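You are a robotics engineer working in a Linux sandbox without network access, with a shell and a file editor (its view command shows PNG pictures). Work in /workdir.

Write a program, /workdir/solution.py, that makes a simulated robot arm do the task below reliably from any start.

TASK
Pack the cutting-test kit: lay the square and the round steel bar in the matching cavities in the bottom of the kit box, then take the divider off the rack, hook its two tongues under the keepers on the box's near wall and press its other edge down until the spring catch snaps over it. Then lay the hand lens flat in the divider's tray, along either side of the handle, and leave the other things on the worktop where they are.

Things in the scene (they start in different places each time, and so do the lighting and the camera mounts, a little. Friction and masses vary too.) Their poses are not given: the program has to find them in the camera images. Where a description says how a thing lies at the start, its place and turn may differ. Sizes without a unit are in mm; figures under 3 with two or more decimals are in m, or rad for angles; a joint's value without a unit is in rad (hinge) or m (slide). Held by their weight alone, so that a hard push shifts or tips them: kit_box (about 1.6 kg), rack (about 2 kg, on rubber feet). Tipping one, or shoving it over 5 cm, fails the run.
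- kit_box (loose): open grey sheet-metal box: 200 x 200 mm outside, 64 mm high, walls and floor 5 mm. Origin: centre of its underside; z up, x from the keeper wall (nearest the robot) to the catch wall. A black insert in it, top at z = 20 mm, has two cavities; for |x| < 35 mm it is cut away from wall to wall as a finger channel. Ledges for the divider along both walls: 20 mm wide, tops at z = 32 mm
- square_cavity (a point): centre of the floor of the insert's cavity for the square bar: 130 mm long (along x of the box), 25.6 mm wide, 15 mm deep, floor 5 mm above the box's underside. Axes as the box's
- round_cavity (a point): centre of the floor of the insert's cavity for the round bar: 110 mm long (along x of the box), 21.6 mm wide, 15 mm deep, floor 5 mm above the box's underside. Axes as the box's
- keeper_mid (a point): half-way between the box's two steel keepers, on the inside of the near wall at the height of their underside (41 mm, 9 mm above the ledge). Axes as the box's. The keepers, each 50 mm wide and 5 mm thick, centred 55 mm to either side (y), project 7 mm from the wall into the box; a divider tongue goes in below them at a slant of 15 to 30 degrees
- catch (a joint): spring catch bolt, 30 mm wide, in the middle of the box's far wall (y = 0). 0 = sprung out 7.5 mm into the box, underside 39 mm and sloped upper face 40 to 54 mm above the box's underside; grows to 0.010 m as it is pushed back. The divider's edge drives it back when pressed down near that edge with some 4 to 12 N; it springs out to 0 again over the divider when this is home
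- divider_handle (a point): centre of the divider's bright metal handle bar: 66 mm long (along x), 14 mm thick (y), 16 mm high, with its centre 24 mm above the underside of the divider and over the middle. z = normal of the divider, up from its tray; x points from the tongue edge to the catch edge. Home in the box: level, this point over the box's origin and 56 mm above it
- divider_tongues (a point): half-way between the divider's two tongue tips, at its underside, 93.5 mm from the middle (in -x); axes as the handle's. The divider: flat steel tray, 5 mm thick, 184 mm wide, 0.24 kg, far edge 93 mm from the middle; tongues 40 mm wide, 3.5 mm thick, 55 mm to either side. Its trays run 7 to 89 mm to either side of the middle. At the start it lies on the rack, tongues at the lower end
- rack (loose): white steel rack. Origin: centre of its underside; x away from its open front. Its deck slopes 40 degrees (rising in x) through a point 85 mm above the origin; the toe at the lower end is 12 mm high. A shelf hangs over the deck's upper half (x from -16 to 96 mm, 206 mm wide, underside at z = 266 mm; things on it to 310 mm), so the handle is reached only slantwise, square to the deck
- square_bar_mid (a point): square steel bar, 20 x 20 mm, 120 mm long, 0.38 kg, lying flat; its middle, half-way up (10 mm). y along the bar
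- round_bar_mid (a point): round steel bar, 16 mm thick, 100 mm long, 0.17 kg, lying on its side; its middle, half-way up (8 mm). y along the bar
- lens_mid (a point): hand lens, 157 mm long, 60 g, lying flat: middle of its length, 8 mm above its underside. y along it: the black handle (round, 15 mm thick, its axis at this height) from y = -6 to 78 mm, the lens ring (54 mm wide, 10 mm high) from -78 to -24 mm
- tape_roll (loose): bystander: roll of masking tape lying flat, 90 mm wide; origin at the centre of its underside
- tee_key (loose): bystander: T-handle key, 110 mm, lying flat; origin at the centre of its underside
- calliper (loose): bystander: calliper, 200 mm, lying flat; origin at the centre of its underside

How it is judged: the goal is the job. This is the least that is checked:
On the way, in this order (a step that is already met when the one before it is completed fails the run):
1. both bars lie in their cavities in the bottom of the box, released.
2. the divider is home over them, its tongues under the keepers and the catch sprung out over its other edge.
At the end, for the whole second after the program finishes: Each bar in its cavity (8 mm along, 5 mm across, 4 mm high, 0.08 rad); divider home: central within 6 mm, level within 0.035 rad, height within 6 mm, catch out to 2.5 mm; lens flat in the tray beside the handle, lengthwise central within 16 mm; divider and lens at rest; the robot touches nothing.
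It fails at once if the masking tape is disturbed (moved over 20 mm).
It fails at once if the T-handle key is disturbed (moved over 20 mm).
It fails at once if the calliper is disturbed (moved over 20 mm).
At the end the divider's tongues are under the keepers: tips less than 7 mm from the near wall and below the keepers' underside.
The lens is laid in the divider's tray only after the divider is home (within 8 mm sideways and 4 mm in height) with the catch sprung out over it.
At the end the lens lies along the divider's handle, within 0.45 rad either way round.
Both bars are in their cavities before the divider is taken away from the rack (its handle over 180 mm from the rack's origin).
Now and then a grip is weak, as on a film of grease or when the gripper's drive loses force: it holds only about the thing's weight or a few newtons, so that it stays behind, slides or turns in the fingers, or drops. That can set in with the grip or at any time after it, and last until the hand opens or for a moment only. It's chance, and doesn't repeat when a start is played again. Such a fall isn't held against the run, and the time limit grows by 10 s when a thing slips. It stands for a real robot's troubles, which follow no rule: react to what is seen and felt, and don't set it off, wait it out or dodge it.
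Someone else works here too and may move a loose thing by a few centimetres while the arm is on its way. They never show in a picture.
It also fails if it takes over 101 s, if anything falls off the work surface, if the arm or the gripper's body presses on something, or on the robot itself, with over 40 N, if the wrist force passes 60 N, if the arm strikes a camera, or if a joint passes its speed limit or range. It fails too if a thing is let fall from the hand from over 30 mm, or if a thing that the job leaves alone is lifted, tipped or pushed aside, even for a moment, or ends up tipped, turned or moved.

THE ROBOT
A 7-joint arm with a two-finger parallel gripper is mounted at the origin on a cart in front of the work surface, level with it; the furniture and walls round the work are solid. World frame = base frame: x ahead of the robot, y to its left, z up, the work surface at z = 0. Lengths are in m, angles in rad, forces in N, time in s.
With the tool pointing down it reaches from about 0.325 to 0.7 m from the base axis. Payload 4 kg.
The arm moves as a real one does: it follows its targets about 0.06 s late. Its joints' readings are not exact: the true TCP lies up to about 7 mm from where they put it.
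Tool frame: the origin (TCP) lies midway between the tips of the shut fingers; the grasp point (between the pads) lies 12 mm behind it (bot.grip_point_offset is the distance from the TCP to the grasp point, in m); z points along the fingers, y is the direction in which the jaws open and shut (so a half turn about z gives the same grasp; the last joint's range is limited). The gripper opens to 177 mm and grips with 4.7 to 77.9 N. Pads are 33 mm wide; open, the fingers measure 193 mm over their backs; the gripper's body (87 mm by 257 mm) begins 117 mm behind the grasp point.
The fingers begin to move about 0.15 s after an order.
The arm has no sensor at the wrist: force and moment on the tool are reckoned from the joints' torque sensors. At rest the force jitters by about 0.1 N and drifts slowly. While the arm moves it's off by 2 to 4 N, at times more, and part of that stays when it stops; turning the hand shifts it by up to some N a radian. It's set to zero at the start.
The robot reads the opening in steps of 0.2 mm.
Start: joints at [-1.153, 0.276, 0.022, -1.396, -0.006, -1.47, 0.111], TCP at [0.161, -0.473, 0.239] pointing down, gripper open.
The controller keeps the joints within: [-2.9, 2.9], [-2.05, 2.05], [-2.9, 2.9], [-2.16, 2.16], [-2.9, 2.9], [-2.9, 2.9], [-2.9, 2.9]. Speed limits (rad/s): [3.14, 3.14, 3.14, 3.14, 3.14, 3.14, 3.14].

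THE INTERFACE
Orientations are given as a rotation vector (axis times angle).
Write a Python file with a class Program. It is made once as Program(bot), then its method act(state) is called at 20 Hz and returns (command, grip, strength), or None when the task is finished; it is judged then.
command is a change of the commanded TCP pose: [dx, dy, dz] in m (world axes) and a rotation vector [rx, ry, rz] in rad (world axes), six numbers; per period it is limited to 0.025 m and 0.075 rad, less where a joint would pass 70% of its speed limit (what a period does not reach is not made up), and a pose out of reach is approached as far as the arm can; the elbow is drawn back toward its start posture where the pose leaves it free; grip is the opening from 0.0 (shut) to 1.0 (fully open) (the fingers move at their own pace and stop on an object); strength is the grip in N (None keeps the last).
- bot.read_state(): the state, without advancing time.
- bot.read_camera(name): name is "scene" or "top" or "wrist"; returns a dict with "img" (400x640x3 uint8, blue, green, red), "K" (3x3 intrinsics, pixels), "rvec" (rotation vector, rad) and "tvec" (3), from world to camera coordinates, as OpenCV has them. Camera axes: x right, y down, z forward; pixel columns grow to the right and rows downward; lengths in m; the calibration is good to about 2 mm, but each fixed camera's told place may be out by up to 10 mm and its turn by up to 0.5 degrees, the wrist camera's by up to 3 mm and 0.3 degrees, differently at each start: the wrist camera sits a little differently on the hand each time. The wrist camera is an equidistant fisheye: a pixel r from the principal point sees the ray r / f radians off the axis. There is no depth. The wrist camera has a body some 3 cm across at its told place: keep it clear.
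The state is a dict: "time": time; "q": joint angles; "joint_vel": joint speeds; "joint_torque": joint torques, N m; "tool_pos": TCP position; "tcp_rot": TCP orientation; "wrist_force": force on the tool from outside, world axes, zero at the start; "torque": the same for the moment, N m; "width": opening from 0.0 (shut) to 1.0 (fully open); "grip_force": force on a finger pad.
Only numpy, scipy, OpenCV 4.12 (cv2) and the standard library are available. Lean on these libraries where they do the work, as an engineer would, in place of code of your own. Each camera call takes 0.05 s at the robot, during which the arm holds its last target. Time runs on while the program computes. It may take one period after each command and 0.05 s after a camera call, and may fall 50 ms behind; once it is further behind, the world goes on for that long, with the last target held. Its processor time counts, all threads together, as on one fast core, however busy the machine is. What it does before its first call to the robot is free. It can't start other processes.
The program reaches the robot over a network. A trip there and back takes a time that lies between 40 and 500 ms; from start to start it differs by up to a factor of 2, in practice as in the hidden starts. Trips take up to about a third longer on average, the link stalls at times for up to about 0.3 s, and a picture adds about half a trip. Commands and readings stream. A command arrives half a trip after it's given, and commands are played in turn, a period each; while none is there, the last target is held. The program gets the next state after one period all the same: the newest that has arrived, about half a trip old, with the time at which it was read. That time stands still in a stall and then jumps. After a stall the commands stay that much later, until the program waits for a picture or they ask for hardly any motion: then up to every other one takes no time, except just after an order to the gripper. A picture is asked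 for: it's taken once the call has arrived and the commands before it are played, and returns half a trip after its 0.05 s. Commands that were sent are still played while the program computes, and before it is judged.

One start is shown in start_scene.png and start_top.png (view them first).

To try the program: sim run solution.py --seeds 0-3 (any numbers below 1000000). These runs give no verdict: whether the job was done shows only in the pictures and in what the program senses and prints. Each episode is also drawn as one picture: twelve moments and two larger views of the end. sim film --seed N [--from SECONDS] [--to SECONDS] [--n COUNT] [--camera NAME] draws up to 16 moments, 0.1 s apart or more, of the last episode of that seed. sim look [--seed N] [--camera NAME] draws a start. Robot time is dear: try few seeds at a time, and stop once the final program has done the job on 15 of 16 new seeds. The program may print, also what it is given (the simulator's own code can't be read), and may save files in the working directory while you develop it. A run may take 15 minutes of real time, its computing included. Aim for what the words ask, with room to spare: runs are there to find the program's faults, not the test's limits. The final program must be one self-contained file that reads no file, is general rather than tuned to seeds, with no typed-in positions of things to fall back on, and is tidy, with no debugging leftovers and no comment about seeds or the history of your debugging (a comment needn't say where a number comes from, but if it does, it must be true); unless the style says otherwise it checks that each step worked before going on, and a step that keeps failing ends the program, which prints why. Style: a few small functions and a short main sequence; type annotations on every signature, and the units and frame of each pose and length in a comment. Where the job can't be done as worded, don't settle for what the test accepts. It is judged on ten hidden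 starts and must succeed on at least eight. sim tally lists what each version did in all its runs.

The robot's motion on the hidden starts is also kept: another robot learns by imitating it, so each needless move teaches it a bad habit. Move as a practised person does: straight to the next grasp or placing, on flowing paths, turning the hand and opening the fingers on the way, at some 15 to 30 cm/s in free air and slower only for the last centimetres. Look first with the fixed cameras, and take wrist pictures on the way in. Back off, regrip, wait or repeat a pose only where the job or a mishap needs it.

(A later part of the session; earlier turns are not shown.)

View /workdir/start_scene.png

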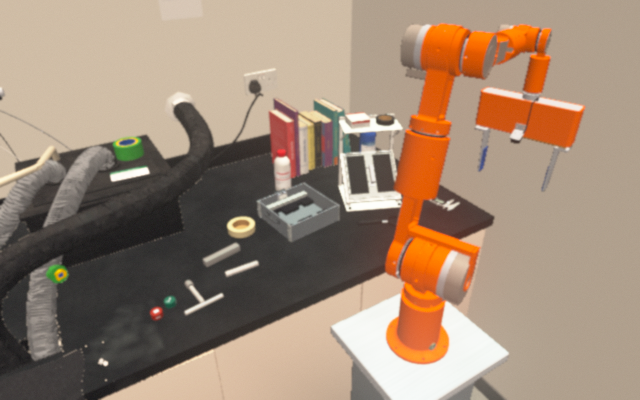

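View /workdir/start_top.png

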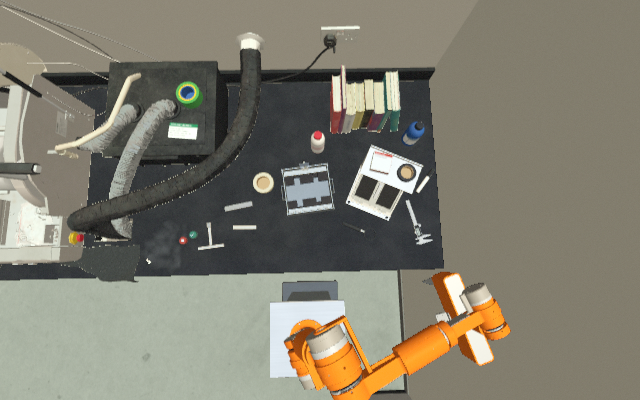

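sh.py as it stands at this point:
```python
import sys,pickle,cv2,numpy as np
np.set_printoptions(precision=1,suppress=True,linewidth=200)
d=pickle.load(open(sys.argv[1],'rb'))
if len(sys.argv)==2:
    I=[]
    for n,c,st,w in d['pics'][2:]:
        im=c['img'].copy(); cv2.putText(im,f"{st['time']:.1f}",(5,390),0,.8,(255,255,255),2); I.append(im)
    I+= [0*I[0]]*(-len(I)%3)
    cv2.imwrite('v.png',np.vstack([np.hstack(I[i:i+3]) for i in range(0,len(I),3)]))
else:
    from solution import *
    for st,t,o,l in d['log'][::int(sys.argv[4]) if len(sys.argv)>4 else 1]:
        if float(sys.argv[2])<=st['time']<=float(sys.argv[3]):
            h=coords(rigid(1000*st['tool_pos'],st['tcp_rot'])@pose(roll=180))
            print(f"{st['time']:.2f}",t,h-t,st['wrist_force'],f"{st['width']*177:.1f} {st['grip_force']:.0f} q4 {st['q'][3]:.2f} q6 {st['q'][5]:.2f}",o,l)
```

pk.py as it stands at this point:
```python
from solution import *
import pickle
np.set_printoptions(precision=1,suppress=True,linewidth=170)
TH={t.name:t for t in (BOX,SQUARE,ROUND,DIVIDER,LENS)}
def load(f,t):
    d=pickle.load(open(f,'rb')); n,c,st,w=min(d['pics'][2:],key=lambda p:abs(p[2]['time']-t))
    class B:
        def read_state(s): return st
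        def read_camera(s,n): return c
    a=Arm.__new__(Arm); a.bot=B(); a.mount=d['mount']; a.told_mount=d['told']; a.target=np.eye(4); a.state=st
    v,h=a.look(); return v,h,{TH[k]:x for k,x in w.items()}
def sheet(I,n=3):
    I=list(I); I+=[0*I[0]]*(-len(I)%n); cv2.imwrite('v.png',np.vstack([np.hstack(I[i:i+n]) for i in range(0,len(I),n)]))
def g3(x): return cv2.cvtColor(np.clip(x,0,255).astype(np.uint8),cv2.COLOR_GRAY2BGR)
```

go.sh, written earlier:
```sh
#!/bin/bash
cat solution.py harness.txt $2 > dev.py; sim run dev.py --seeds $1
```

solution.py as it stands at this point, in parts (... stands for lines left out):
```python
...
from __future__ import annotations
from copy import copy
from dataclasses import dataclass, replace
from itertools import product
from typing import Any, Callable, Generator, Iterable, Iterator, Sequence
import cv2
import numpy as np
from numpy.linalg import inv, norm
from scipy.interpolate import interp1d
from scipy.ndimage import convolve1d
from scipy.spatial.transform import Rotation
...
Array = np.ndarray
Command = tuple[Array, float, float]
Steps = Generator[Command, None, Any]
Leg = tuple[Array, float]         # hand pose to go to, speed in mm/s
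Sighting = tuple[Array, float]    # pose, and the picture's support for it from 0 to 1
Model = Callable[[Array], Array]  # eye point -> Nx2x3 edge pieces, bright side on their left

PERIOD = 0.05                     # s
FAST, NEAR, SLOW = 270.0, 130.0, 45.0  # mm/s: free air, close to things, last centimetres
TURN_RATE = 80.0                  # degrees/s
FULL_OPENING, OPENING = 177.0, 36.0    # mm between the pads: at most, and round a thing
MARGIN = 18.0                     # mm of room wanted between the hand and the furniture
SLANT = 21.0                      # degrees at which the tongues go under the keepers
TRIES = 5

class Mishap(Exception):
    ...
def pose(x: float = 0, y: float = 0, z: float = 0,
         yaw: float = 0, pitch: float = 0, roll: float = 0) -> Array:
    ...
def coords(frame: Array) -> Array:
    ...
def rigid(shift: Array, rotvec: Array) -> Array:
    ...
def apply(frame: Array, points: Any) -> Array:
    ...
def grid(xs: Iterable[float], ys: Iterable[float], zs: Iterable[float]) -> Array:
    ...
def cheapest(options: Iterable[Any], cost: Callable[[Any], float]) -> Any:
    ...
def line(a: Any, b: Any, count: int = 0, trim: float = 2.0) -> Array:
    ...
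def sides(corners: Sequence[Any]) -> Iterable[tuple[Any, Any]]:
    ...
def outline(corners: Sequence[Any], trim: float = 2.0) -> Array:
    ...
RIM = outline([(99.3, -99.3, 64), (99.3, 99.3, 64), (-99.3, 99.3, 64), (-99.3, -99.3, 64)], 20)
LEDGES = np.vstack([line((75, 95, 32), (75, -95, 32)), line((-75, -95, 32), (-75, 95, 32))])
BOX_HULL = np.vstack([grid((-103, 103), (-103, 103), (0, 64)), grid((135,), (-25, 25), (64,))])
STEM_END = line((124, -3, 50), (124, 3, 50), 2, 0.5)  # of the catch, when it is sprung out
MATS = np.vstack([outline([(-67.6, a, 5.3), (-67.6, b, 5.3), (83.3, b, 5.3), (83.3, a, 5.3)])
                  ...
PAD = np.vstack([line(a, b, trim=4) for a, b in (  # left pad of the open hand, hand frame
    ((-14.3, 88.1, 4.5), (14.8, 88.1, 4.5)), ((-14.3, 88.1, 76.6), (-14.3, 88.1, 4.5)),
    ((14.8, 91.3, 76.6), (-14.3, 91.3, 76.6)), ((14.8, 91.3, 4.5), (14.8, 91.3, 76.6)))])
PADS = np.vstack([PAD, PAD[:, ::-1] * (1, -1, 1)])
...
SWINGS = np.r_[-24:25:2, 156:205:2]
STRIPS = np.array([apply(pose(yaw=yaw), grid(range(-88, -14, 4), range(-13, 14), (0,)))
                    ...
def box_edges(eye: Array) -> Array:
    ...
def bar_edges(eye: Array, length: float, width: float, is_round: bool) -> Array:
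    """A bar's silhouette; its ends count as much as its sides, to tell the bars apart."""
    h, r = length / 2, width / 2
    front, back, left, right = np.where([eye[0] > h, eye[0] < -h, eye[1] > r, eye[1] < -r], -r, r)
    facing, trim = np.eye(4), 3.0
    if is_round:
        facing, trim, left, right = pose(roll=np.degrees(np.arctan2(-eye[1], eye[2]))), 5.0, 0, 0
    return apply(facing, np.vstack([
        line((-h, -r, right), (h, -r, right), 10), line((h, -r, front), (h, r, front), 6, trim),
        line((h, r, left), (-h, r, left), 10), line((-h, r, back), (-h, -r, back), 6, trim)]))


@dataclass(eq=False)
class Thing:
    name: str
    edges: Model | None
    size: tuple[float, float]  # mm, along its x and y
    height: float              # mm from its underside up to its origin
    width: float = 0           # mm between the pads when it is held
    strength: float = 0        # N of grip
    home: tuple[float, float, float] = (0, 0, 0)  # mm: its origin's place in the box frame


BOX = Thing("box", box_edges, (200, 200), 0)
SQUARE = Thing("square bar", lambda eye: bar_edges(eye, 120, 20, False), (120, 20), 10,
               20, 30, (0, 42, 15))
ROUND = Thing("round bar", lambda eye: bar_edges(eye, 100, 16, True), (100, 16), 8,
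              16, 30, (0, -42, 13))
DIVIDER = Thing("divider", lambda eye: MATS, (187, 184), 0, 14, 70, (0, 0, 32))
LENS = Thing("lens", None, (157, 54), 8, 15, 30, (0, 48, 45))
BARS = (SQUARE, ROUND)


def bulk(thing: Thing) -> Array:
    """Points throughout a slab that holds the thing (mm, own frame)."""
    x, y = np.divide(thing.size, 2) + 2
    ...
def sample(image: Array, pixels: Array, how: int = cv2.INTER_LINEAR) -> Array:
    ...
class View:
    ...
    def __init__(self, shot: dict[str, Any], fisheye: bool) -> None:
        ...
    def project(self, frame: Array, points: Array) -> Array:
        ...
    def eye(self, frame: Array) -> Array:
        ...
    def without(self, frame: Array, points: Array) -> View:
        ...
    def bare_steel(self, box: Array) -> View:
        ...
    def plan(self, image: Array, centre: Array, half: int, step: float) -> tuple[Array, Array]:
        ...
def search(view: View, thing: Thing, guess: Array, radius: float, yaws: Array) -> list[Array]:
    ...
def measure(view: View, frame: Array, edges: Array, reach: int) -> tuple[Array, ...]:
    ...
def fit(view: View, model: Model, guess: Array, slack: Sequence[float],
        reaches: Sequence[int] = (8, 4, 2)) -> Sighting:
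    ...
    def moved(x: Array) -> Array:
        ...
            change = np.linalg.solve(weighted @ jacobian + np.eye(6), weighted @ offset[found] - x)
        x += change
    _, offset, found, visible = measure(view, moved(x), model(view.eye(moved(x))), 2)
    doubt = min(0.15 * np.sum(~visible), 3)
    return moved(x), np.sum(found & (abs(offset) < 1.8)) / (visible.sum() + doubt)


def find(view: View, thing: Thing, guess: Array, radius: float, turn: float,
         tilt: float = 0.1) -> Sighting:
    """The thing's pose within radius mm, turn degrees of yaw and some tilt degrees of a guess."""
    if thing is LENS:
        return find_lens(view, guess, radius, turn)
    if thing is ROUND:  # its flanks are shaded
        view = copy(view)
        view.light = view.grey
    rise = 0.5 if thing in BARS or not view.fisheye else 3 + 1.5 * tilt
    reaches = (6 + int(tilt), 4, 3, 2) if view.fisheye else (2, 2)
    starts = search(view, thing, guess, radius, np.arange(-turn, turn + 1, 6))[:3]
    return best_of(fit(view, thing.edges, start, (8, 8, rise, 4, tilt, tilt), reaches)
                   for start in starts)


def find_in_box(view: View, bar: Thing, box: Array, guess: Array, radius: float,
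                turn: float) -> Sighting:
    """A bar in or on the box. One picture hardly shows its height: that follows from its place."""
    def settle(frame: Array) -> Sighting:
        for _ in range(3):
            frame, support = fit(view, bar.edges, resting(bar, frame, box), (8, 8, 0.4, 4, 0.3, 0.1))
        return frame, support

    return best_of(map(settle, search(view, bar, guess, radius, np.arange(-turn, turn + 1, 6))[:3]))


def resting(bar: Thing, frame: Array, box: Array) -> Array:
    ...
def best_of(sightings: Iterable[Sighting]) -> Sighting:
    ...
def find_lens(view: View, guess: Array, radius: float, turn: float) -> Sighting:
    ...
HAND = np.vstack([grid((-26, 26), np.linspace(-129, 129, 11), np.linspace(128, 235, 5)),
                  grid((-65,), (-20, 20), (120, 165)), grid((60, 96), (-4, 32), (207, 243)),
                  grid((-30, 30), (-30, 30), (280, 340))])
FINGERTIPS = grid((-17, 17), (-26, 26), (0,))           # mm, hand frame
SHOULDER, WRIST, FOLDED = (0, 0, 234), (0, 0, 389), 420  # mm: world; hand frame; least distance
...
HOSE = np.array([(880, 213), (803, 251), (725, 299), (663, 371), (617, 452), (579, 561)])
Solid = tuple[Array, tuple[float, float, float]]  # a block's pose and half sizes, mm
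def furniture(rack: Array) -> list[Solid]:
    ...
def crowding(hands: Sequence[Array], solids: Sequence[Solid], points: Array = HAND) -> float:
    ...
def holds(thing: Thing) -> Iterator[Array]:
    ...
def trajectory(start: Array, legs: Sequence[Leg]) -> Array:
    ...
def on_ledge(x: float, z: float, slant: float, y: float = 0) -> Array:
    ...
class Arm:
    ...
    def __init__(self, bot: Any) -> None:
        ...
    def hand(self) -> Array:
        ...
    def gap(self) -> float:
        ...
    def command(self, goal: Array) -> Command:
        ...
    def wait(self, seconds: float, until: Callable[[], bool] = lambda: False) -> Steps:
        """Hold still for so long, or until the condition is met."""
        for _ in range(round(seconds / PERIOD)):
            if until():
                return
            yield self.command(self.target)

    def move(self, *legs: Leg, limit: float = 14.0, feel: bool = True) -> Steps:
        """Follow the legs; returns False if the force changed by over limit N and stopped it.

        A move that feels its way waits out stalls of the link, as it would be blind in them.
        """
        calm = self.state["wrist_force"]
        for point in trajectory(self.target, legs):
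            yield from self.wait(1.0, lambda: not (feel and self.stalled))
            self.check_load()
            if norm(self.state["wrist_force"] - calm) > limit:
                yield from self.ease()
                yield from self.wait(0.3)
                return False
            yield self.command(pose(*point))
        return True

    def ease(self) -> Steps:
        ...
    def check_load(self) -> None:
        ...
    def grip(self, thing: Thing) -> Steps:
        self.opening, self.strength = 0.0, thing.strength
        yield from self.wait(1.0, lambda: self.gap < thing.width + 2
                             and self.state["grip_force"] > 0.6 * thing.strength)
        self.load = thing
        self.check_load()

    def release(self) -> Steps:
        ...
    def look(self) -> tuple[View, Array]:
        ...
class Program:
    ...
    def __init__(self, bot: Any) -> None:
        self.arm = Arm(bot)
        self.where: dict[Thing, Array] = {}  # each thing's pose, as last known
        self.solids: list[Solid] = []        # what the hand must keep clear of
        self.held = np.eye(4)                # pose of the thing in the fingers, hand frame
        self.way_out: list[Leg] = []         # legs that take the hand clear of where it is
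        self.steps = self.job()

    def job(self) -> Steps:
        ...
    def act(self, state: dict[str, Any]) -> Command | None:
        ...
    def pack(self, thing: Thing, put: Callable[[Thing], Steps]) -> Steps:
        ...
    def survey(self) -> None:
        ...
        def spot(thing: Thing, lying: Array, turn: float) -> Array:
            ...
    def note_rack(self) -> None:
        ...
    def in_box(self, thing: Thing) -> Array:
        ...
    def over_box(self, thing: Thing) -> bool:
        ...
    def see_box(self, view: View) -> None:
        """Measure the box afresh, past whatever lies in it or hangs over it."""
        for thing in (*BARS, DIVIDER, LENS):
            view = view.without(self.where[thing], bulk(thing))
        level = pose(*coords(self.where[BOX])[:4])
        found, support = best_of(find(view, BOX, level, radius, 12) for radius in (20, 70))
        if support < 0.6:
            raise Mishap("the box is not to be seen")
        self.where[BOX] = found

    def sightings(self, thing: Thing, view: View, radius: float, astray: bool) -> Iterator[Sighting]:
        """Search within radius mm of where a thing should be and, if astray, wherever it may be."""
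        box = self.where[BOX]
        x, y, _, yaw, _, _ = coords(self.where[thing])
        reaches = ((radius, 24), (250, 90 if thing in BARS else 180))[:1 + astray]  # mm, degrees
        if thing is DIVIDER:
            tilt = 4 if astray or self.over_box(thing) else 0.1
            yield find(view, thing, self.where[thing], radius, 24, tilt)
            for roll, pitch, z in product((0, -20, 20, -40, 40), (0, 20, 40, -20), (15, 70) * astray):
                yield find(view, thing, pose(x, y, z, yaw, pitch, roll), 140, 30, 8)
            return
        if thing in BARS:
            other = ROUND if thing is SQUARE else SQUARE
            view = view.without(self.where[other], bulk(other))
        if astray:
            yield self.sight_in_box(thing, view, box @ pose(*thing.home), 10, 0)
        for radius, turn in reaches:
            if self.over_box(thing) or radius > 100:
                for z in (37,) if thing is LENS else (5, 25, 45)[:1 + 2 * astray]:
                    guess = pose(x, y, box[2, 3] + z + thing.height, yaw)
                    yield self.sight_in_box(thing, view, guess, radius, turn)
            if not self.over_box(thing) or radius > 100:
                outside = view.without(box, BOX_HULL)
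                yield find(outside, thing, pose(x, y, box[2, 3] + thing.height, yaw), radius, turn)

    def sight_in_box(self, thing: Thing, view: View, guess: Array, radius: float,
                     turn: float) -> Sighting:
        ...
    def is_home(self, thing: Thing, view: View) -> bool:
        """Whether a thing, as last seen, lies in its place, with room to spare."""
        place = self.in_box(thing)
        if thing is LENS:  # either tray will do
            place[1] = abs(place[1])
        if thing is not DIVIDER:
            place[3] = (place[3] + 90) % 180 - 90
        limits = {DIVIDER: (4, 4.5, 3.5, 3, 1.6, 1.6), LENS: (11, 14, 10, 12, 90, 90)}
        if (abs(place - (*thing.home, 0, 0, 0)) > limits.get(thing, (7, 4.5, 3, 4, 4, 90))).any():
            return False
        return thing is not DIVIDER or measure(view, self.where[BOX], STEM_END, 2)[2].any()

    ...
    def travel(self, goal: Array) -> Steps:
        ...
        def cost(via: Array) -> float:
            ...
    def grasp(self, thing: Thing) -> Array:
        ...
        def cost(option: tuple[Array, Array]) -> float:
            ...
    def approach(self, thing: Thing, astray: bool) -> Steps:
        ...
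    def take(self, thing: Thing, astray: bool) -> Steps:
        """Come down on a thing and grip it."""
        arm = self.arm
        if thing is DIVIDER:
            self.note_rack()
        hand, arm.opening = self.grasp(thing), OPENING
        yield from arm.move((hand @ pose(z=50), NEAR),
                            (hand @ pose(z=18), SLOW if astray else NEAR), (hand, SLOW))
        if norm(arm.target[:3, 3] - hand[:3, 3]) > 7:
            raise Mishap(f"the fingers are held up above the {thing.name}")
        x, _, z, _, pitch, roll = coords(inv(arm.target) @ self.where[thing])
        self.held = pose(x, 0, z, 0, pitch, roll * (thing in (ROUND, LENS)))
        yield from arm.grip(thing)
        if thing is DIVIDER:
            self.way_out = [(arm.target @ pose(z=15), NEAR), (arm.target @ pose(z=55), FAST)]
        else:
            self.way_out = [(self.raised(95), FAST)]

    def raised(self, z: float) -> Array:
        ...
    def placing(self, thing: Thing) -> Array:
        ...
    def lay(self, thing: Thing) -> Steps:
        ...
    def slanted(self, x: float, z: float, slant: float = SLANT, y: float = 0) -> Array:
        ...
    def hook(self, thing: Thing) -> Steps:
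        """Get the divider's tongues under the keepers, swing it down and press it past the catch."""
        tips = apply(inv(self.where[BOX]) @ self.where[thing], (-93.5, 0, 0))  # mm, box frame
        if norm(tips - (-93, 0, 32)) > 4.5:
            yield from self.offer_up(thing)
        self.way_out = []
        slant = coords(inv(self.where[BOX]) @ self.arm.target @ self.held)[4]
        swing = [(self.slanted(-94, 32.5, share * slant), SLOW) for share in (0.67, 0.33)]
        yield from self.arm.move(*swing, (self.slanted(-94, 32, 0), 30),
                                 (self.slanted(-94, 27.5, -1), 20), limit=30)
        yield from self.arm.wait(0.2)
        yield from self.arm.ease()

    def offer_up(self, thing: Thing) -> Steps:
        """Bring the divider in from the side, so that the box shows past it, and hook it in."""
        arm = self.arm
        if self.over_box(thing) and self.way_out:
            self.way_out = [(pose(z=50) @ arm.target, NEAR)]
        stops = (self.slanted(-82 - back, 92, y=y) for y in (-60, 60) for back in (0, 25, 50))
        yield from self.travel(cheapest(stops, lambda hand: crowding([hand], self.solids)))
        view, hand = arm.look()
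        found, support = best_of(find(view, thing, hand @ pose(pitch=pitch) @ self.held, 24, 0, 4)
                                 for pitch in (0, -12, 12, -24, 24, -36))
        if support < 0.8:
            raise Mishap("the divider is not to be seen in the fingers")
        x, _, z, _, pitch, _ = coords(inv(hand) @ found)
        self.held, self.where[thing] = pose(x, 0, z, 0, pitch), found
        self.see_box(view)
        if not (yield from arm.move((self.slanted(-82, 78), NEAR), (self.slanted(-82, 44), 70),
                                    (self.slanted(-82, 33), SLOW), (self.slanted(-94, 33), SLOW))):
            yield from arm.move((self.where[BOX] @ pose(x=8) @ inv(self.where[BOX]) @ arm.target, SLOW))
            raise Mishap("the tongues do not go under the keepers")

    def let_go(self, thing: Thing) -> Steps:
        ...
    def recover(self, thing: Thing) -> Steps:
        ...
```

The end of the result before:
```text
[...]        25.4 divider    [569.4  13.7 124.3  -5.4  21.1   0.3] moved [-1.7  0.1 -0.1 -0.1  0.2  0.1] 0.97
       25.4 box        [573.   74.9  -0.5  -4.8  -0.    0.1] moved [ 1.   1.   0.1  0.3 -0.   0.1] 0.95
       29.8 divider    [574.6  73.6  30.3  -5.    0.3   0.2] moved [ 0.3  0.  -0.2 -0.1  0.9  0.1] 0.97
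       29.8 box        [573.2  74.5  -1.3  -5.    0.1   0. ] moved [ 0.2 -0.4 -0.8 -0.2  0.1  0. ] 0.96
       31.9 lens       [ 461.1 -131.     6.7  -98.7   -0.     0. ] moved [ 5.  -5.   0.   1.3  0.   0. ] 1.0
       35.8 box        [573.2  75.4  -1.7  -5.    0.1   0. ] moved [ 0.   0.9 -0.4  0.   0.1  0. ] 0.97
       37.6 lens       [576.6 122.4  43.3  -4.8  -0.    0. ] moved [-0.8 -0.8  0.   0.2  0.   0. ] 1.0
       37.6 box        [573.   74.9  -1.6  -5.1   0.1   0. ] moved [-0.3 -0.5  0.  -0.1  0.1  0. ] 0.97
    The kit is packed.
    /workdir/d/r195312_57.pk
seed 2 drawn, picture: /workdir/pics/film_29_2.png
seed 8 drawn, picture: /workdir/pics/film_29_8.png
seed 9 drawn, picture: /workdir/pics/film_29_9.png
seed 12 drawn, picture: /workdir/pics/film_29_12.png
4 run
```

```bash
cd /workdir; python3 sh.py d/r195302_51.pk 4.9 6 2; python3 sh.py d/r195302_51.pk 8.5 9.7 2; python3 - <<'E'
from pk import *
I=[]
for f,t,th,g in (('d/r195312_57.pk',4.4,SQUARE,pose(581.7,330.5,10,95.8)),('d/r195302_51.pk',3.9,SQUARE,pose(495.8,204.8,10,76.4)),('d/r195302_51.pk',9.7,SQUARE,None)):
    v,h,w=load(f,t)
    if g is None: g=w[BOX]@pose(*th.home); 
    else:
      for r in (.5,3):
        T,q=fit(v,th.edges,g,(8,8,r,4,.1,.1)); print(coords(T),q)
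        n,o,fo,vi=measure(v,T,th.edges(v.eye(T)),4); print(np.where(fo,o,np.nan))
    c=v.project(g,np.zeros(3)).astype(int); y=max(c[1]-110,0)
    im=cv2.resize(v.colour,None,fx=4,fy=4,interpolation=cv2.INTER_CUBIC)
    for a,b in ((v.project(g,th.edges(v.eye(g)))+.5)*4).astype(int): cv2.line(im,a,b,(0,0,255))
    I.append(im[4*y:4*y+880,4*c[0]-200:4*c[0]+200])
sheet(I,3)
E
```

View /workdir/v.png

```text
4.98 [495.8 204.8   7.5  76.4   0.    0. ] [ 1.1 -0.9  9.1 -0.1 -0.1 -0.1] [ 2.9  6.8 -0.7] 36.0 0 q4 -1.73 q6 -0.96 36.0 None
5.08 [495.8 204.8   4.2  76.4   0.    0. ] [ 2.  -2.8  7.3 -0.2 -0.1 -0.1] [6.7 4.  1.1] 36.0 0 q4 -1.73 q6 -0.95 36.0 None
5.18 [495.8 204.8   2.6  76.4   0.    0. ] [ 1.3 -1.7  4.6 -0.1 -0.  -0.1] [ 5.   5.7 -0.7] 36.0 0 q4 -1.73 q6 -0.94 36.0 None
5.28 [495.8 204.8   2.2  76.4   0.    0. ] [ 0.8 -1.   1.8 -0.1 -0.  -0. ] [ 5.6  3.9 -0.9] 36.0 0 q4 -1.73 q6 -0.93 36.0 None
5.38 [495.8 204.8   2.2  76.4   0.    0. ] [ 0.1 -0.7 -0.  -0.  -0.   0. ] [ 4.1  3.8 -0.4] 36.0 0 q4 -1.73 q6 -0.92 0.0 None
5.48 [495.8 204.8   2.2  76.4   0.    0. ] [-1.2 -0.5 -0.9  0.1 -0.1  0.1] [6.1 5.2 1.4] 36.0 0 q4 -1.73 q6 -0.92 0.0 None
5.58 [495.8 204.8   2.2  76.4   0.    0. ] [-2.3  0.7 -1.2  0.2 -0.1  0.2] [ 6.2  6.  -2.1] 36.0 0 q4 -1.73 q6 -0.92 0.0 None
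5.67 [495.8 204.8   2.2  76.4   0.    0. ] [-2.   2.7 -0.9  0.3  0.   0.1] [ 5.1  4.8 -0.7] 31.8 0 q4 -1.73 q6 -0.92 0.0 None
5.78 [495.8 204.8   2.5  76.4   0.    0. ] [-1.7  3.3 -0.9  0.3  0.1  0.1] [4.5 5.  0.6] 19.8 30 q4 -1.72 q6 -0.92 0.0 square bar
5.88 [495.8 204.8   6.6  76.4   0.    0. ] [-1.3  2.4 -5.   0.2  0.   0.1] [ 4.1  4.6 -1.5] 19.8 30 q4 -1.72 q6 -0.92 0.0 square bar
5.98 [495.8 204.8  20.1  76.4   0.    0. ] [ -0.8   1.1 -18.4   0.1   0.    0.1] [ 4.8  4.1 -3.6] 19.8 30 q4 -1.72 q6 -0.92 0.0 square bar
8.57 [622.2  94.4  18.7   5.4   0.   -0. ] [-0.4  2.   9.9  0.2 -0.  -0. ] [ 3.3 -0.6 -5.8] 19.8 30 q4 -1.31 q6 -1.13 0.0 square bar
8.68 [622.2  94.4  14.2   5.4   0.   -0. ] [-0.3  2.   8.4  0.2 -0.  -0. ] [ 5.7  3.1 -3.8] 19.8 30 q4 -1.32 q6 -1.12 0.0 square bar
8.77 [622.2  94.4  10.3   5.4   0.   -0. ] [ 0.   1.6  8.2  0.2  0.  -0. ] [ 3.7  2.5 -3.2] 19.8 30 q4 -1.33 q6 -1.11 0.0 square bar
8.88 [622.2  94.4   7.9   5.4   0.   -0. ] [ 0.1  0.8  5.9  0.1  0.  -0. ] [ 4.5  3.9 -5.1] 19.8 30 q4 -1.33 q6 -1.10 0.0 square bar
8.97 [622.2  94.4   7.1   5.4   0.   -0. ] [ 0.1  0.4  2.8  0.   0.  -0. ] [ 6.5  1.6 -4. ] 19.8 30 q4 -1.34 q6 -1.09 0.0 square bar
9.07 [622.2  94.4   7.    5.4   0.   -0. ] [ 0.   0.1  0.6  0.  -0.  -0. ] [ 5.5 -0.1 -3.8] 19.8 30 q4 -1.34 q6 -1.09 0.0 square bar
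9.18 [622.2  94.4   7.    5.4   0.   -0. ] [ 0.1 -0.  -0.1  0.   0.  -0. ] [ 6.1  0.5 -4.2] 19.8 30 q4 -1.34 q6 -1.08 36.0 None
9.28 [622.2  94.4   7.    5.4   0.   -0. ] [ 0.1 -0.1 -0.4  0.  -0.  -0. ] [ 4.8  1.6 -4.3] 19.8 30 q4 -1.34 q6 -1.08 36.0 None
9.38 [622.2  94.4   7.    5.4   0.   -0. ] [ 0.1 -0.1 -0.6  0.  -0.  -0. ] [ 4.3  2.  -0.8] 20.0 3 q4 -1.34 q6 -1.08 36.0 None
9.47 [622.2  94.4   7.3   5.4   0.   -0. ] [ 0.4 -0.3 -0.9  0.  -0.  -0. ] [ 3.3  3.  -1.4] 31.9 0 q4 -1.34 q6 -1.08 36.0 None
[581.8 330.6   9.9  95.9  -0.   -0. ] 0.6875
[ 0.1  0.1  0.1  0.1 -0.   0.  -0.   0.  -0.   0.   0.1  0.   0.  -0.  -0.   0.   3.8  3.8  3.9  3.9  4.   4.   4.   4.   4.1  4.1  0.1 -0.   0.  -0.  -0.  -0.1]
[581.8 330.6   9.7  95.8   0.   -0. ] 0.71875
[ 0.1  0.1  0.1  0.1 -0.   0.  -0.   0.1  0.   0.1  0.  -0.  -0.  -0.1 -0.1 -0.   3.7  3.7  3.8  3.9  4.   4.   4.   4.   4.   1.5  0.1 -0.1 -0.  -0.  -0.  -0.1]
[495.8 204.8   9.5  76.4   0.   -0. ] 1.0
[0.5 0.5 0.3 0.3 0.4 0.6 0.4 0.3 0.4 0.5 0.  0.1 0.1 0.1 0.1 0.1 0.4 0.4 0.5 0.4 0.4 0.4 0.5 0.4 0.4 0.5 0.2 0.1 0.  0.  0.  0.1]
[495.8 204.6   8.8  76.4  -0.   -0. ] 1.0
[ 0.5  0.5  0.3  0.3  0.4  0.5  0.4  0.2  0.3  0.5 -0.1 -0.  -0.  -0.  -0.  -0.1  0.4  0.4  0.4  0.4  0.4  0.4  0.5  0.4  0.4  0.5  0.  -0.1 -0.1 -0.1 -0.1 -0. ]
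```

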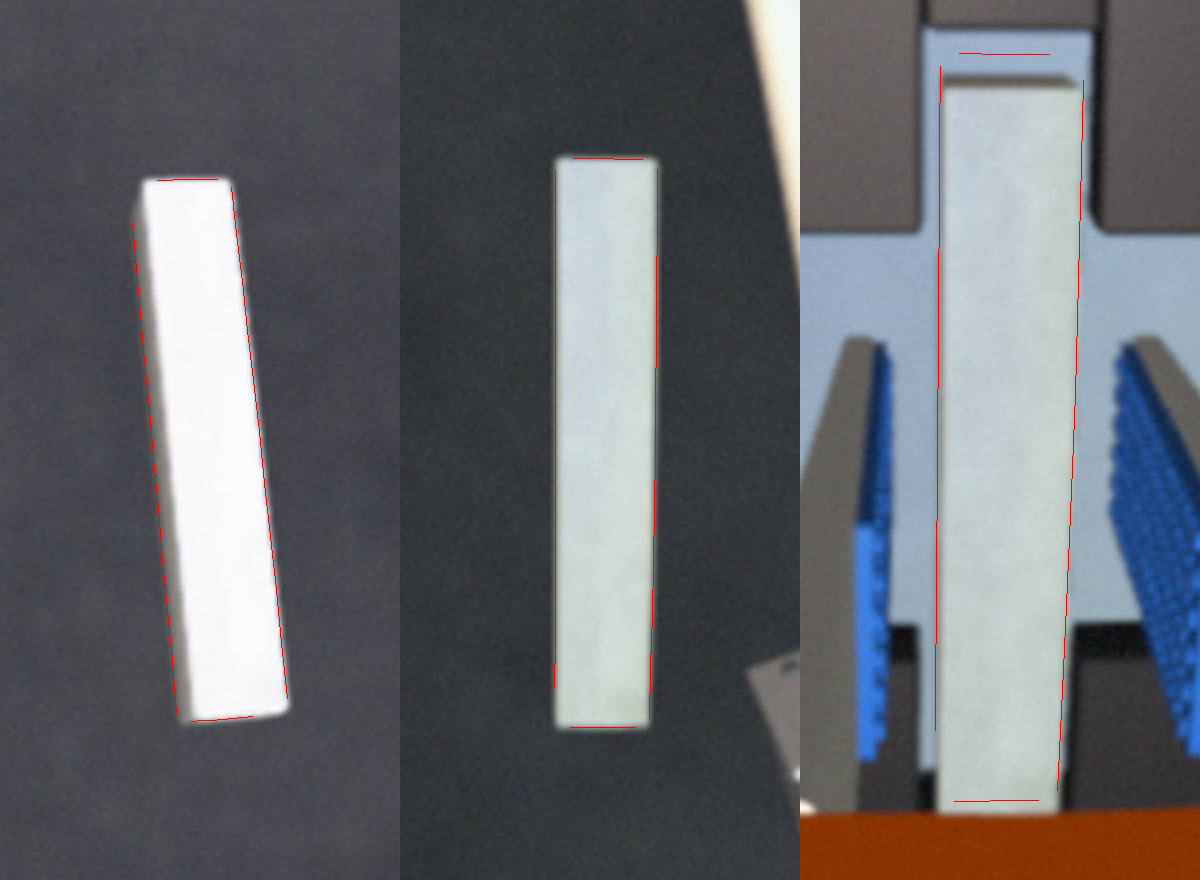

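```bash
cd /workdir; python3 - <<'E'
exec(open('ed.py').read())
between("def find(view","def find_in_box",'''def find(view: View, thing: Thing, guess: Array, radius: float, turn: float,
         rise: float = 0.5, tilt: float = 0.1) -> Sighting:
    """The thing's pose within radius mm and turn degrees of yaw of a guess.

    The guess's height may be out by about rise mm, and its pitch and roll by tilt degrees.
    """
    if thing is LENS:
        return find_lens(view, guess, radius, turn)
    if thing is ROUND:  # its flanks are shaded
        view = copy(view)
        view.light = view.grey
    models = (thing.edges, lambda eye: thing.edges(np.zeros(3)))  # a dim side face may not show
    reaches = (6 + int(tilt), 4, 3, 2) if view.fisheye else (2, 2)
    starts = search(view, thing, guess, radius, np.arange(-turn, turn + 1, 6))[:3]
    return best_of(fit(view, model, start, (8, 8, rise, 4, tilt, tilt), reaches)
                   for start in starts for model in models[:1 + (thing is SQUARE)])


''')
rep('''        found, support = best_of(find(view, BOX, level, radius, 12) for radius in (20, 70))
''','''        found, support = best_of(find(view, BOX, level, radius, 12, self.height_doubt)
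                                 for radius in (20, 70))
''')
rep("        self.where[BOX] = found\n","        self.where[BOX], self.height_doubt = found, 0.3\n")
rep("        self.steps = self.job()\n","        self.height_doubt = 4.0              # mm, of the worktop as the arm's joints put it\n        self.steps = self.job()\n")
rep("radius, 24, tilt)","radius, 24, 3 + tilt, tilt)")
rep("140, 30, 8)","140, 30, 20, 8)")
rep("self.held, 24, 0, 4)","self.held, 24, 0, 8, 4)")
rep("STEM_END, 2)","STEM_END, 3)")
s=s.replace("self.slanted(-94,","self.slanted(-95,")
rep('''        x, _, z, _, pitch, roll = coords(inv(arm.target) @ self.where[thing])
        self.held = pose(x, 0, z, 0, pitch, roll * (thing in (ROUND, LENS)))
        yield from arm.grip(thing)
''','''        yield from arm.grip(thing)
        x, _, z, _, pitch, roll = coords(inv(arm.hand) @ self.where[thing])
        self.held = pose(x, 0, z, 0, pitch, roll * (thing in (ROUND, LENS)))  # the pads align it
        arm.check_load()
''')
rep("        self.load = thing\n        self.check_load()\n","        self.load = thing\n")
rep("limit: float = 14.0","limit: float = 11.0")
rep("270.0, 130.0, 45.0","270.0, 130.0, 40.0")
rep("20, 30, (0, 42","20, 25, (0, 42"); rep("16, 30, (0, -42","16, 25, (0, -42"); rep("15, 30, (0, 48","15, 25, (0, 48")
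save()
E
cat > inj.txt <<'E'
import random as _r
_plan={n:_r.uniform(*t) for n,t in PLAN.items()}
_st={'n':0,'left':0}
def INJECT(s,st,r):
    if r is None: return r
    l=s.arm.load
    _st['n']=_st['n']+1 if l else 0
    if l and l.name in _plan and _st['n']*.05>_plan[l.name]:
        print('  INJECT',l.name,round(_plan.pop(l.name),2),coords(s.arm.target).round()); _st['left']=5; _st['w']=l.width+12
    if _st['left']: _st['left']-=1; return r[0],_st['w']/177,r[2]
    return r
E
(echo "PLAN={'square bar':(.1,2.8),'round bar':(.1,2.8),'lens':(.1,3.2)}"; cat inj.txt) > i1.txt; ./go.sh 20-23 i1.txt > o.txt; grep -v " box  " o.txt | cut -c1-170
```

```text
seed 20: ran (46.52 s, 0.64 s of it while the program computed)
  peaks (forces smoothed over 0.04 s; joint_speed as a share of its limit): {'wrist_N': 11.51, 'joint_speed': 0.47}; upsets: ['square_bar was moved 26 mm at 3.0 s']
  printed:
    scipy/interpolate/_interpolate.py:497: RuntimeWarning: invalid value en
      slope = (y_hi - y_lo) / (x_hi - x_lo)[:, None]
    numpy/linalg/_linalg.py:2431: RuntimeWarning: invalid value encountered
      r = _umath_linalg.det(a, signature=signature)
        4.2 square bar [491.3 233.2   9.9 108.5   0.    0. ] moved [-16.3  30.9  -0.3   0.4   0.    0. ] 1.0
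      INJECT square bar 1.2 [536. 116.  95.  56.   0.   0.]
    At 7.6 s the square bar is not in the fingers.
        8.6 square bar in box [-7.1 55.4 30.   3.7 -0.   0. ] 0.05
        8.6 square bar [590.1  56.6  10.2  75.9  -0.    0. ] moved [ 47.2 -36.8   0.   30.1  -0.    0. ] 0.46
        8.6 square bar in box [-26.3 155.2  10.2  -0.5  -0.1  -0. ] 0.98
       10.0 square bar in box [ 8.  51.4 30.   0.3  0.  -0. ] 0.03
       10.0 square bar [551.1 106.    9.3  -0.8   0.   -0. ] moved [-1.4  1.6 -0.9 -0.8  0.  -0. ] 1.0
       16.0 square bar in box [-0.9 41.7 15.  -0.1 -0.  -0. ] 0.96
       18.1 round bar  [406.1 223.    7.5  67.9  -0.   -0. ] moved [ 4.9 14.9  0.7  0.1 -0.  -0. ] 1.0
      INJECT round bar 1.64 [558. -33.  95.  11.  -0.   0.]
    At 21.9 s the round bar is not in the fingers.
       23.2 round bar  in box [ -2.6 -43.1  13.3  -0.3  -0.   -0. ] 1.0
       24.1 round bar  in box [ -3.2 -42.9  13.   -0.4   0.   -0. ] 1.0
       26.4 divider    [ 583.7 -321.4   84.5   -8.4   40.    -0. ] moved [ 5.1 12.5 -0.4  0.2  0.  -0. ] 0.98
       30.1 divider    [565.6 -98.5 124.2   0.4  20.9  -0. ] moved [-0.4  0.1  0.  -0.   0.  -0.3] 0.97
       34.9 divider    [584.8 -32.9  30.9   0.8   0.2   0.2] moved [-0.5  3.3  4.4 -0.2  1.1  0.1] 0.97
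       36.9 lens       [ 388.6 -227.8    6.6  -90.    -0.     0. ] moved [ 8.4 16.1  0.  -0.   0.   0. ] 1.0
      INJECT lens 2.64 [577.  12.  50.   1.   0.   0.]
    At 42.0 s the lens is not in the fingers.
       43.9 lens       [586.3  13.5  43.1  -4.   -0.    0. ] moved [ 0.8  1.   0.  -4.8 -0.   0. ] 0.85
       43.9 lens       [586.9  17.1  43.1 -20.   -0.    0. ] moved [  2.4   5.8   0.  -21.    0.    0. ] 0.85
       43.9 lens       [586.9  17.1  43.1 -20.   -0.    0. ] moved [  2.4   5.8   0.  -21.    0.    0. ] 0.85
       43.9 lens       [678.  212.7   6.1  44.7  -0.    0. ] moved [ 93.4 201.4   0.   43.7   0.    0. ] 0.85
       44.9 lens       [586.2  11.1  43.    4.   -0.    0. ] moved [ 0.8 -1.   0.   3.2  0.  -0. ] 0.85
       44.9 lens       [587.3  18.2  43.  -24.   -0.    0. ] moved [  1.    4.7   0.  -20.    0.    0. ] 0.85
       44.9 lens       [587.3  18.2  43.  -24.   -0.    0. ] moved [  1.    4.7   0.  -20.    0.    0. ] 0.85
       44.9 lens       [677.4 212.1   6.   45.7  -0.    0. ] moved [ 91.1 198.6   0.   49.7   0.    0. ] 0.85
    Traceback (most recent call last):
      File "/workdir/dev.py", line 877, in act
        try: r=super().act(st)
               ~~~~~~~~~~~^^^^
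      File "/workdir/dev.py", line 572, in act
        return next(self.steps, None)
      File "/workdir/dev.py", line 565, in job
        yield from self.arm.move(*self.way_out, feel=False)
      File "/workdir/dev.py", line 507, in move
        yield self.command(pose(*point))
              ~~~~~~~~~~~~^^^^^^^^^^^^^^
      File "/workdir/dev.py", line 483, in command
        turn = Rotation.from_matrix(goal[:3, :3] @ self.target[:3, :3].T).as_rotvec()
               ~~~~~~~~~~~~~~~~~~~~^^^^^^^^^^^^^^^^^^^^^^^^^^^^^^^^^^^^^^
      File "scipy/spatial/transform/_rotation.pyx", line 1159, in scipy.spatial.transform._rotation.Rotation.from_matrix
    numpy.linalg.LinAlgError: SVD did not converge
    
    /workdir/d/r198014_82.pk
seed 21: ran (60.39 s, 0.21 s of it while the program computed)
  peaks (forces smoothed over 0.04 s; joint_speed as a share of its limit): {'wrist_N': 45.46, 'joint_speed': 0.7}
  printed:
        4.4 square bar [590.8 261.7  10.6 101.4  -0.    0. ] moved [-9.9 -7.7 -0.6  0.2 -0.   0. ] 1.0
      INJECT square bar 2.15 [672.  93.  95.  -7.  22.   0.]
    At 8.7 s the square bar is not in the fingers.
        9.8 square bar in box [ 4.8 42.2 15.4 -1.  -0.   0. ] 1.0
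       10.8 square bar in box [ 4.9 42.2 15.1 -1.2  0.   0. ] 1.0
       12.7 round bar  [443.9 276.    6.5  82.2   0.    0. ] moved [-9.8 -7.7  0.   0.7  0.   0. ] 0.97
    At 15.4 s the hand met something on its way.
      INJECT round bar 2.07 [462. 252. 126.  74.   1.   0.]
    At 17.0 s the round bar is not in the fingers.
       18.5 round bar  in box [ -8.8 -53.1  28.   -0.   -0.   -0. ] 0.0
       18.5 round bar  [456.1 236.8   6.3  61.    0.    0. ] moved [ 12.6 -38.3  -0.2 -20.8   0.    0. ] 0.97
       19.5 round bar  in box [ -5.1 -32.5  28.   -0.   -0.   -0. ] 0.0
       19.5 round bar  [456.  237.1   6.8  61.   -0.    0. ] moved [-0.1  0.3  0.4  0.  -0.   0. ] 1.0
    At 23.1 s the hand met something on its way.
    At 24.0 s the hand met something on its way.
       29.4 round bar  in box [  3.3 -43.5  13.1   0.2   0.    0. ] 0.91
    At 30.2 s the hand met something on its way.
       32.5 divider    [ 641.8 -289.    85.3  -17.    40.3   -0.2] moved [-4.7 -5.4  0.3  0.8  0.3 -0.2] 0.98
       36.9 divider    [655.4  -8.6 122.   -6.7  20.9   0.2] moved [-0.9  0.  -0.3  0.   0.  -0.2] 0.97
       41.8 divider    [656.6  51.3  34.8  -6.5   2.4   1. ] moved [-2.9  0.8  0.5  0.   2.3  0.9] 0.97
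    At 41.8 s the divider does not lie in its place.
       43.0 divider    [657.3  51.4  34.6  -6.5   2.7   1. ] moved [ 0.8  0.1 -0.2  0.   0.3  0. ] 0.98
       47.6 divider    [656.6  51.5  34.7  -6.5   2.7   0.7] moved [-3.1  1.3  0.7 -0.2  2.2  0.7] 0.97
    At 47.6 s the divider does not lie in its place.
       48.8 divider    [657.3  51.7  34.7  -6.5   2.6   0.8] moved [ 0.7  0.1  0.1 -0.  -0.   0.1] 0.98
       53.2 divider    [656.5  51.8  34.7  -6.5   2.8   0.6] moved [-3.2  1.1  0.6 -0.2  1.8  0.5] 0.97
    At 53.2 s the divider does not lie in its place.
       54.4 divider    [657.2  52.   34.5  -6.5   2.9   0.6] moved [ 0.7  0.2 -0.2  0.   0.2 -0.1] 0.98
       59.0 divider    [656.4  52.1  34.7  -6.5   3.1   0.1] moved [-3.1  1.1  0.8 -0.2  2.6  0. ] 0.97
    At 59.0 s the divider does not lie in its place.
    Stopped: the divider is not packed after 5 tries.
    /workdir/d/r198613_88.pk
seed 22: stopped at 44.90 s: the arm or the gripper's body pressed on something with over 40 N (gripper body/arm wrist3 on rack_c7) (44.9 s, 0.39 s of it while the progra
  peaks (forces smoothed over 0.04 s; joint_speed as a share of its limit): {'wrist_N': 33.41, 'joint_speed': 0.91}
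  printed:
        4.1 square bar [496.2 260.9   9.9 102.3   0.   -0. ] moved [ 2.5 10.2 -0.9  0.4  0.  -0. ] 1.0
      INJECT square bar 1.96 [541.  58.  95.   2.   0.  -0.]
    At 8.2 s the square bar is not in the fingers.
        9.3 square bar in box [-2.2 39.3 15.1  0.2 -0.  -0. ] 0.99
       10.2 square bar in box [-2.6 39.2 14.9  0.1  0.   0. ] 1.0
       12.3 round bar  [601.8 283.7   7.5 111.5   0.   -0. ] moved [ 4.2  9.1  0.6  0.5  0.  -0. ] 1.0
      INJECT round bar 0.74 [594. 195. 110.  96.  28. -13.]
    At 15.2 s the round bar is not in the fingers.
       16.6 round bar  in box [-10.5 -51.5  28.   -0.   -0.    0. ] 0.0
       16.6 round bar  [580.1 187.    7.   70.8   0.   -0. ] moved [-13.   16.6   0.1  -9.4   0.   -0. ] 0.95
       17.5 round bar  in box [-10.5 -51.5  28.   -0.   -0.    0. ] 0.0
       17.5 round bar  [579.5 186.    7.   70.8   0.    0. ] moved [-0.6 -1.   0.1  0.   0.   0. ] 0.97
       23.8 round bar  in box [ -0.1 -42.   13.2   0.3   0.   -0. ] 0.97
       25.9 divider    [ 619.7 -302.    85.4  -14.4   40.    -0. ] moved [ 8.3  7.5  0.4  0.4  0.  -0. ] 0.98
       29.6 divider    [554.5 -34.5 124.2   3.1  21.4  -0.1] moved [-1.  -0.1 -0.2 -0.1  0.3 -0.2] 0.97
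       34.6 divider    [550.3  25.7  30.4   3.4   0.4   0.1] moved [ 0.6 -0.  -0.4 -0.   1.  -0.2] 0.97
       36.5 lens       [ 444.1 -208.5    6.8  -80.5   -0.     0. ] moved [ 9.7  8.   0.  -0.5  0.   0. ] 1.0
      INJECT lens 2.66 [537.  75.  46.   3.   0.   0.]
    At 41.5 s the lens is not in the fingers.
       43.3 lens       [547.1  77.8  44.   -0.6  -0.    0. ] moved [ 0.   1.9  0.  -3.9 -0.1  0. ] 0.85
       43.3 lens       [547.9  81.7  44.  -16.   -0.    0. ] moved [  2.    7.3   0.  -19.7   0.    0. ] 0.85
       43.3 lens       [547.9  81.7  44.  -16.   -0.    0. ] moved [  2.    7.3   0.  -19.7   0.    0. ] 0.85
       43.3 lens       [ 560.7 -204.2    7.    88.    -0.     0. ] moved [  14.9 -278.5    0.    84.3    0.     0. ] 1.0
seed 23: ran (45.39 s, 0.58 s of it while the program computed)
  peaks (forces smoothed over 0.04 s; joint_speed as a share of its limit): {'wrist_N': 27.11, 'joint_speed': 0.57}; upsets: ['square_bar was moved 27 mm at 3.2 s']
  printed:
    scipy/interpolate/_interpolate.py:497: RuntimeWarning: invalid value en
      slope = (y_hi - y_lo) / (x_hi - x_lo)[:, None]
    numpy/linalg/_linalg.py:2431: RuntimeWarning: invalid value encountered
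      r = _umath_linalg.det(a, signature=signature)
        4.4 square bar [625.5 321.1  10.3  75.6   0.   -0. ] moved [18.8 29.4  0.2  0.8  0.  -0. ] 1.0
      INJECT square bar 0.86 [591. 207.  95.  47.  22.  -7.]
    At 7.6 s the square bar is not in the fingers.
        8.9 square bar in box [ 2.7 60.2 30.  -1.4  0.   0. ] 0.18
        8.9 square bar [578.  172.2   9.5  23.5   0.   -0. ] moved [ -9.5 -11.3  -0.7 -11.8   0.   -0. ] 1.0
        9.7 square bar in box [ 3.5 61.4 30.  -2.1  0.   0. ] 0.15
        9.7 square bar [577.7 172.1   9.3  23.9   0.   -0. ] moved [-0.3 -0.1 -0.9  0.4  0.  -0. ] 1.0
       15.6 square bar in box [-1.1 41.9 15.3 -0.2  0.   0.1] 0.96
       18.0 round bar  [452.6 297.4   7.5 108.2  -0.    0. ] moved [-2.7 11.4  0.7  0.7 -0.   0. ] 1.0
      INJECT round bar 2.07 [563. -21.  95.  -6.  -0.  -0.]
    At 22.3 s the round bar is not in the fingers.
       23.6 round bar  in box [ -0.5 -42.8  13.3  -1.6  -0.    0. ] 1.0
       24.6 round bar  in box [ -0.6 -42.9  13.3  -1.9  -0.   -0. ] 1.0
       26.0 divider    [ 659.3 -242.8   85.6  -10.8   40.    -0. ] moved [ 6.4 10.6  0.6  0.9  0.  -0. ] 0.98
       29.6 divider    [566.  -41.8 124.7  -6.3  21.1  -0.2] moved [-0.8 -0.1 -0.1 -0.   0.2 -0.2] 0.97
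       34.3 divider    [569.7  19.6  31.   -6.1   0.2   0. ] moved [ 0.4 -0.   0.1 -0.1  0.8  0.1] 0.97
       36.1 lens       [ 455.4 -204.2    6.6  -81.9   -0.     0. ] moved [ 7.6 10.1  0.   2.1  0.   0. ] 1.0
      INJECT lens 2.62 [564.  69.  48.  -6.  -0.   0.]
    At 41.0 s the lens is not in the fingers.
       42.8 lens       [574.4  70.5  43.6 -11.7  -0.    0. ] moved [ 1.   2.1  0.  -5.6 -0.   0. ] 0.85
       42.8 lens       [574.5  70.1  43.6 -10.3  -0.    0. ] moved [ 1.6  3.4  0.  -4.3  0.   0. ] 0.85
       42.8 lens       [574.5  70.1  43.6 -10.3  -0.    0. ] moved [ 1.6  3.4  0.  -4.3  0.   0. ] 0.85
       43.8 lens       [573.9  69.6  43.6  -8.7  -0.    0. ] moved [ 0.6  1.4  0.  -2.5 -0.   0. ] 0.85
       43.8 lens       [574.4  62.9  43.6  17.3  -0.    0. ] moved [-0.  -7.6  0.  29.   0.   0. ] 0.85
       43.8 lens       [574.4  62.9  43.6  17.3  -0.    0. ] moved [-0.  -7.6  0.  29.   0.   0. ] 0.85
    Traceback (most recent call last):
      File "/workdir/dev.py", line 877, in act
        try: r=super().act(st)
               ~~~~~~~~~~~^^^^
      File "/workdir/dev.py", line 572, in act
        return next(self.steps, None)
      File "/workdir/dev.py", line 565, in job
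        yield from self.arm.move(*self.way_out, feel=False)
      File "/workdir/dev.py", line 507, in move
        yield self.command(pose(*point))
              ~~~~~~~~~~~~^^^^^^^^^^^^^^
      File "/workdir/dev.py", line 483, in command
        turn = Rotation.from_matrix(goal[:3, :3] @ self.target[:3, :3].T).as_rotvec()
               ~~~~~~~~~~~~~~~~~~~~^^^^^^^^^^^^^^^^^^^^^^^^^^^^^^^^^^^^^^
      File "scipy/spatial/transform/_rotation.pyx", line 1159, in scipy.spatial.transform._rotation.Rotation.from_matrix
    numpy.linalg.LinAlgError: SVD did not converge
    
    /workdir/d/r197900_87.pk
seed 20 drawn, picture: /workdir/pics/film_33_20.png
seed 21 drawn, picture: /workdir/pics/film_33_21.png
seed 22 drawn, picture: /workdir/pics/film_33_22.png
seed 23 drawn, picture: /workdir/pics/film_33_23.png
4 run
```

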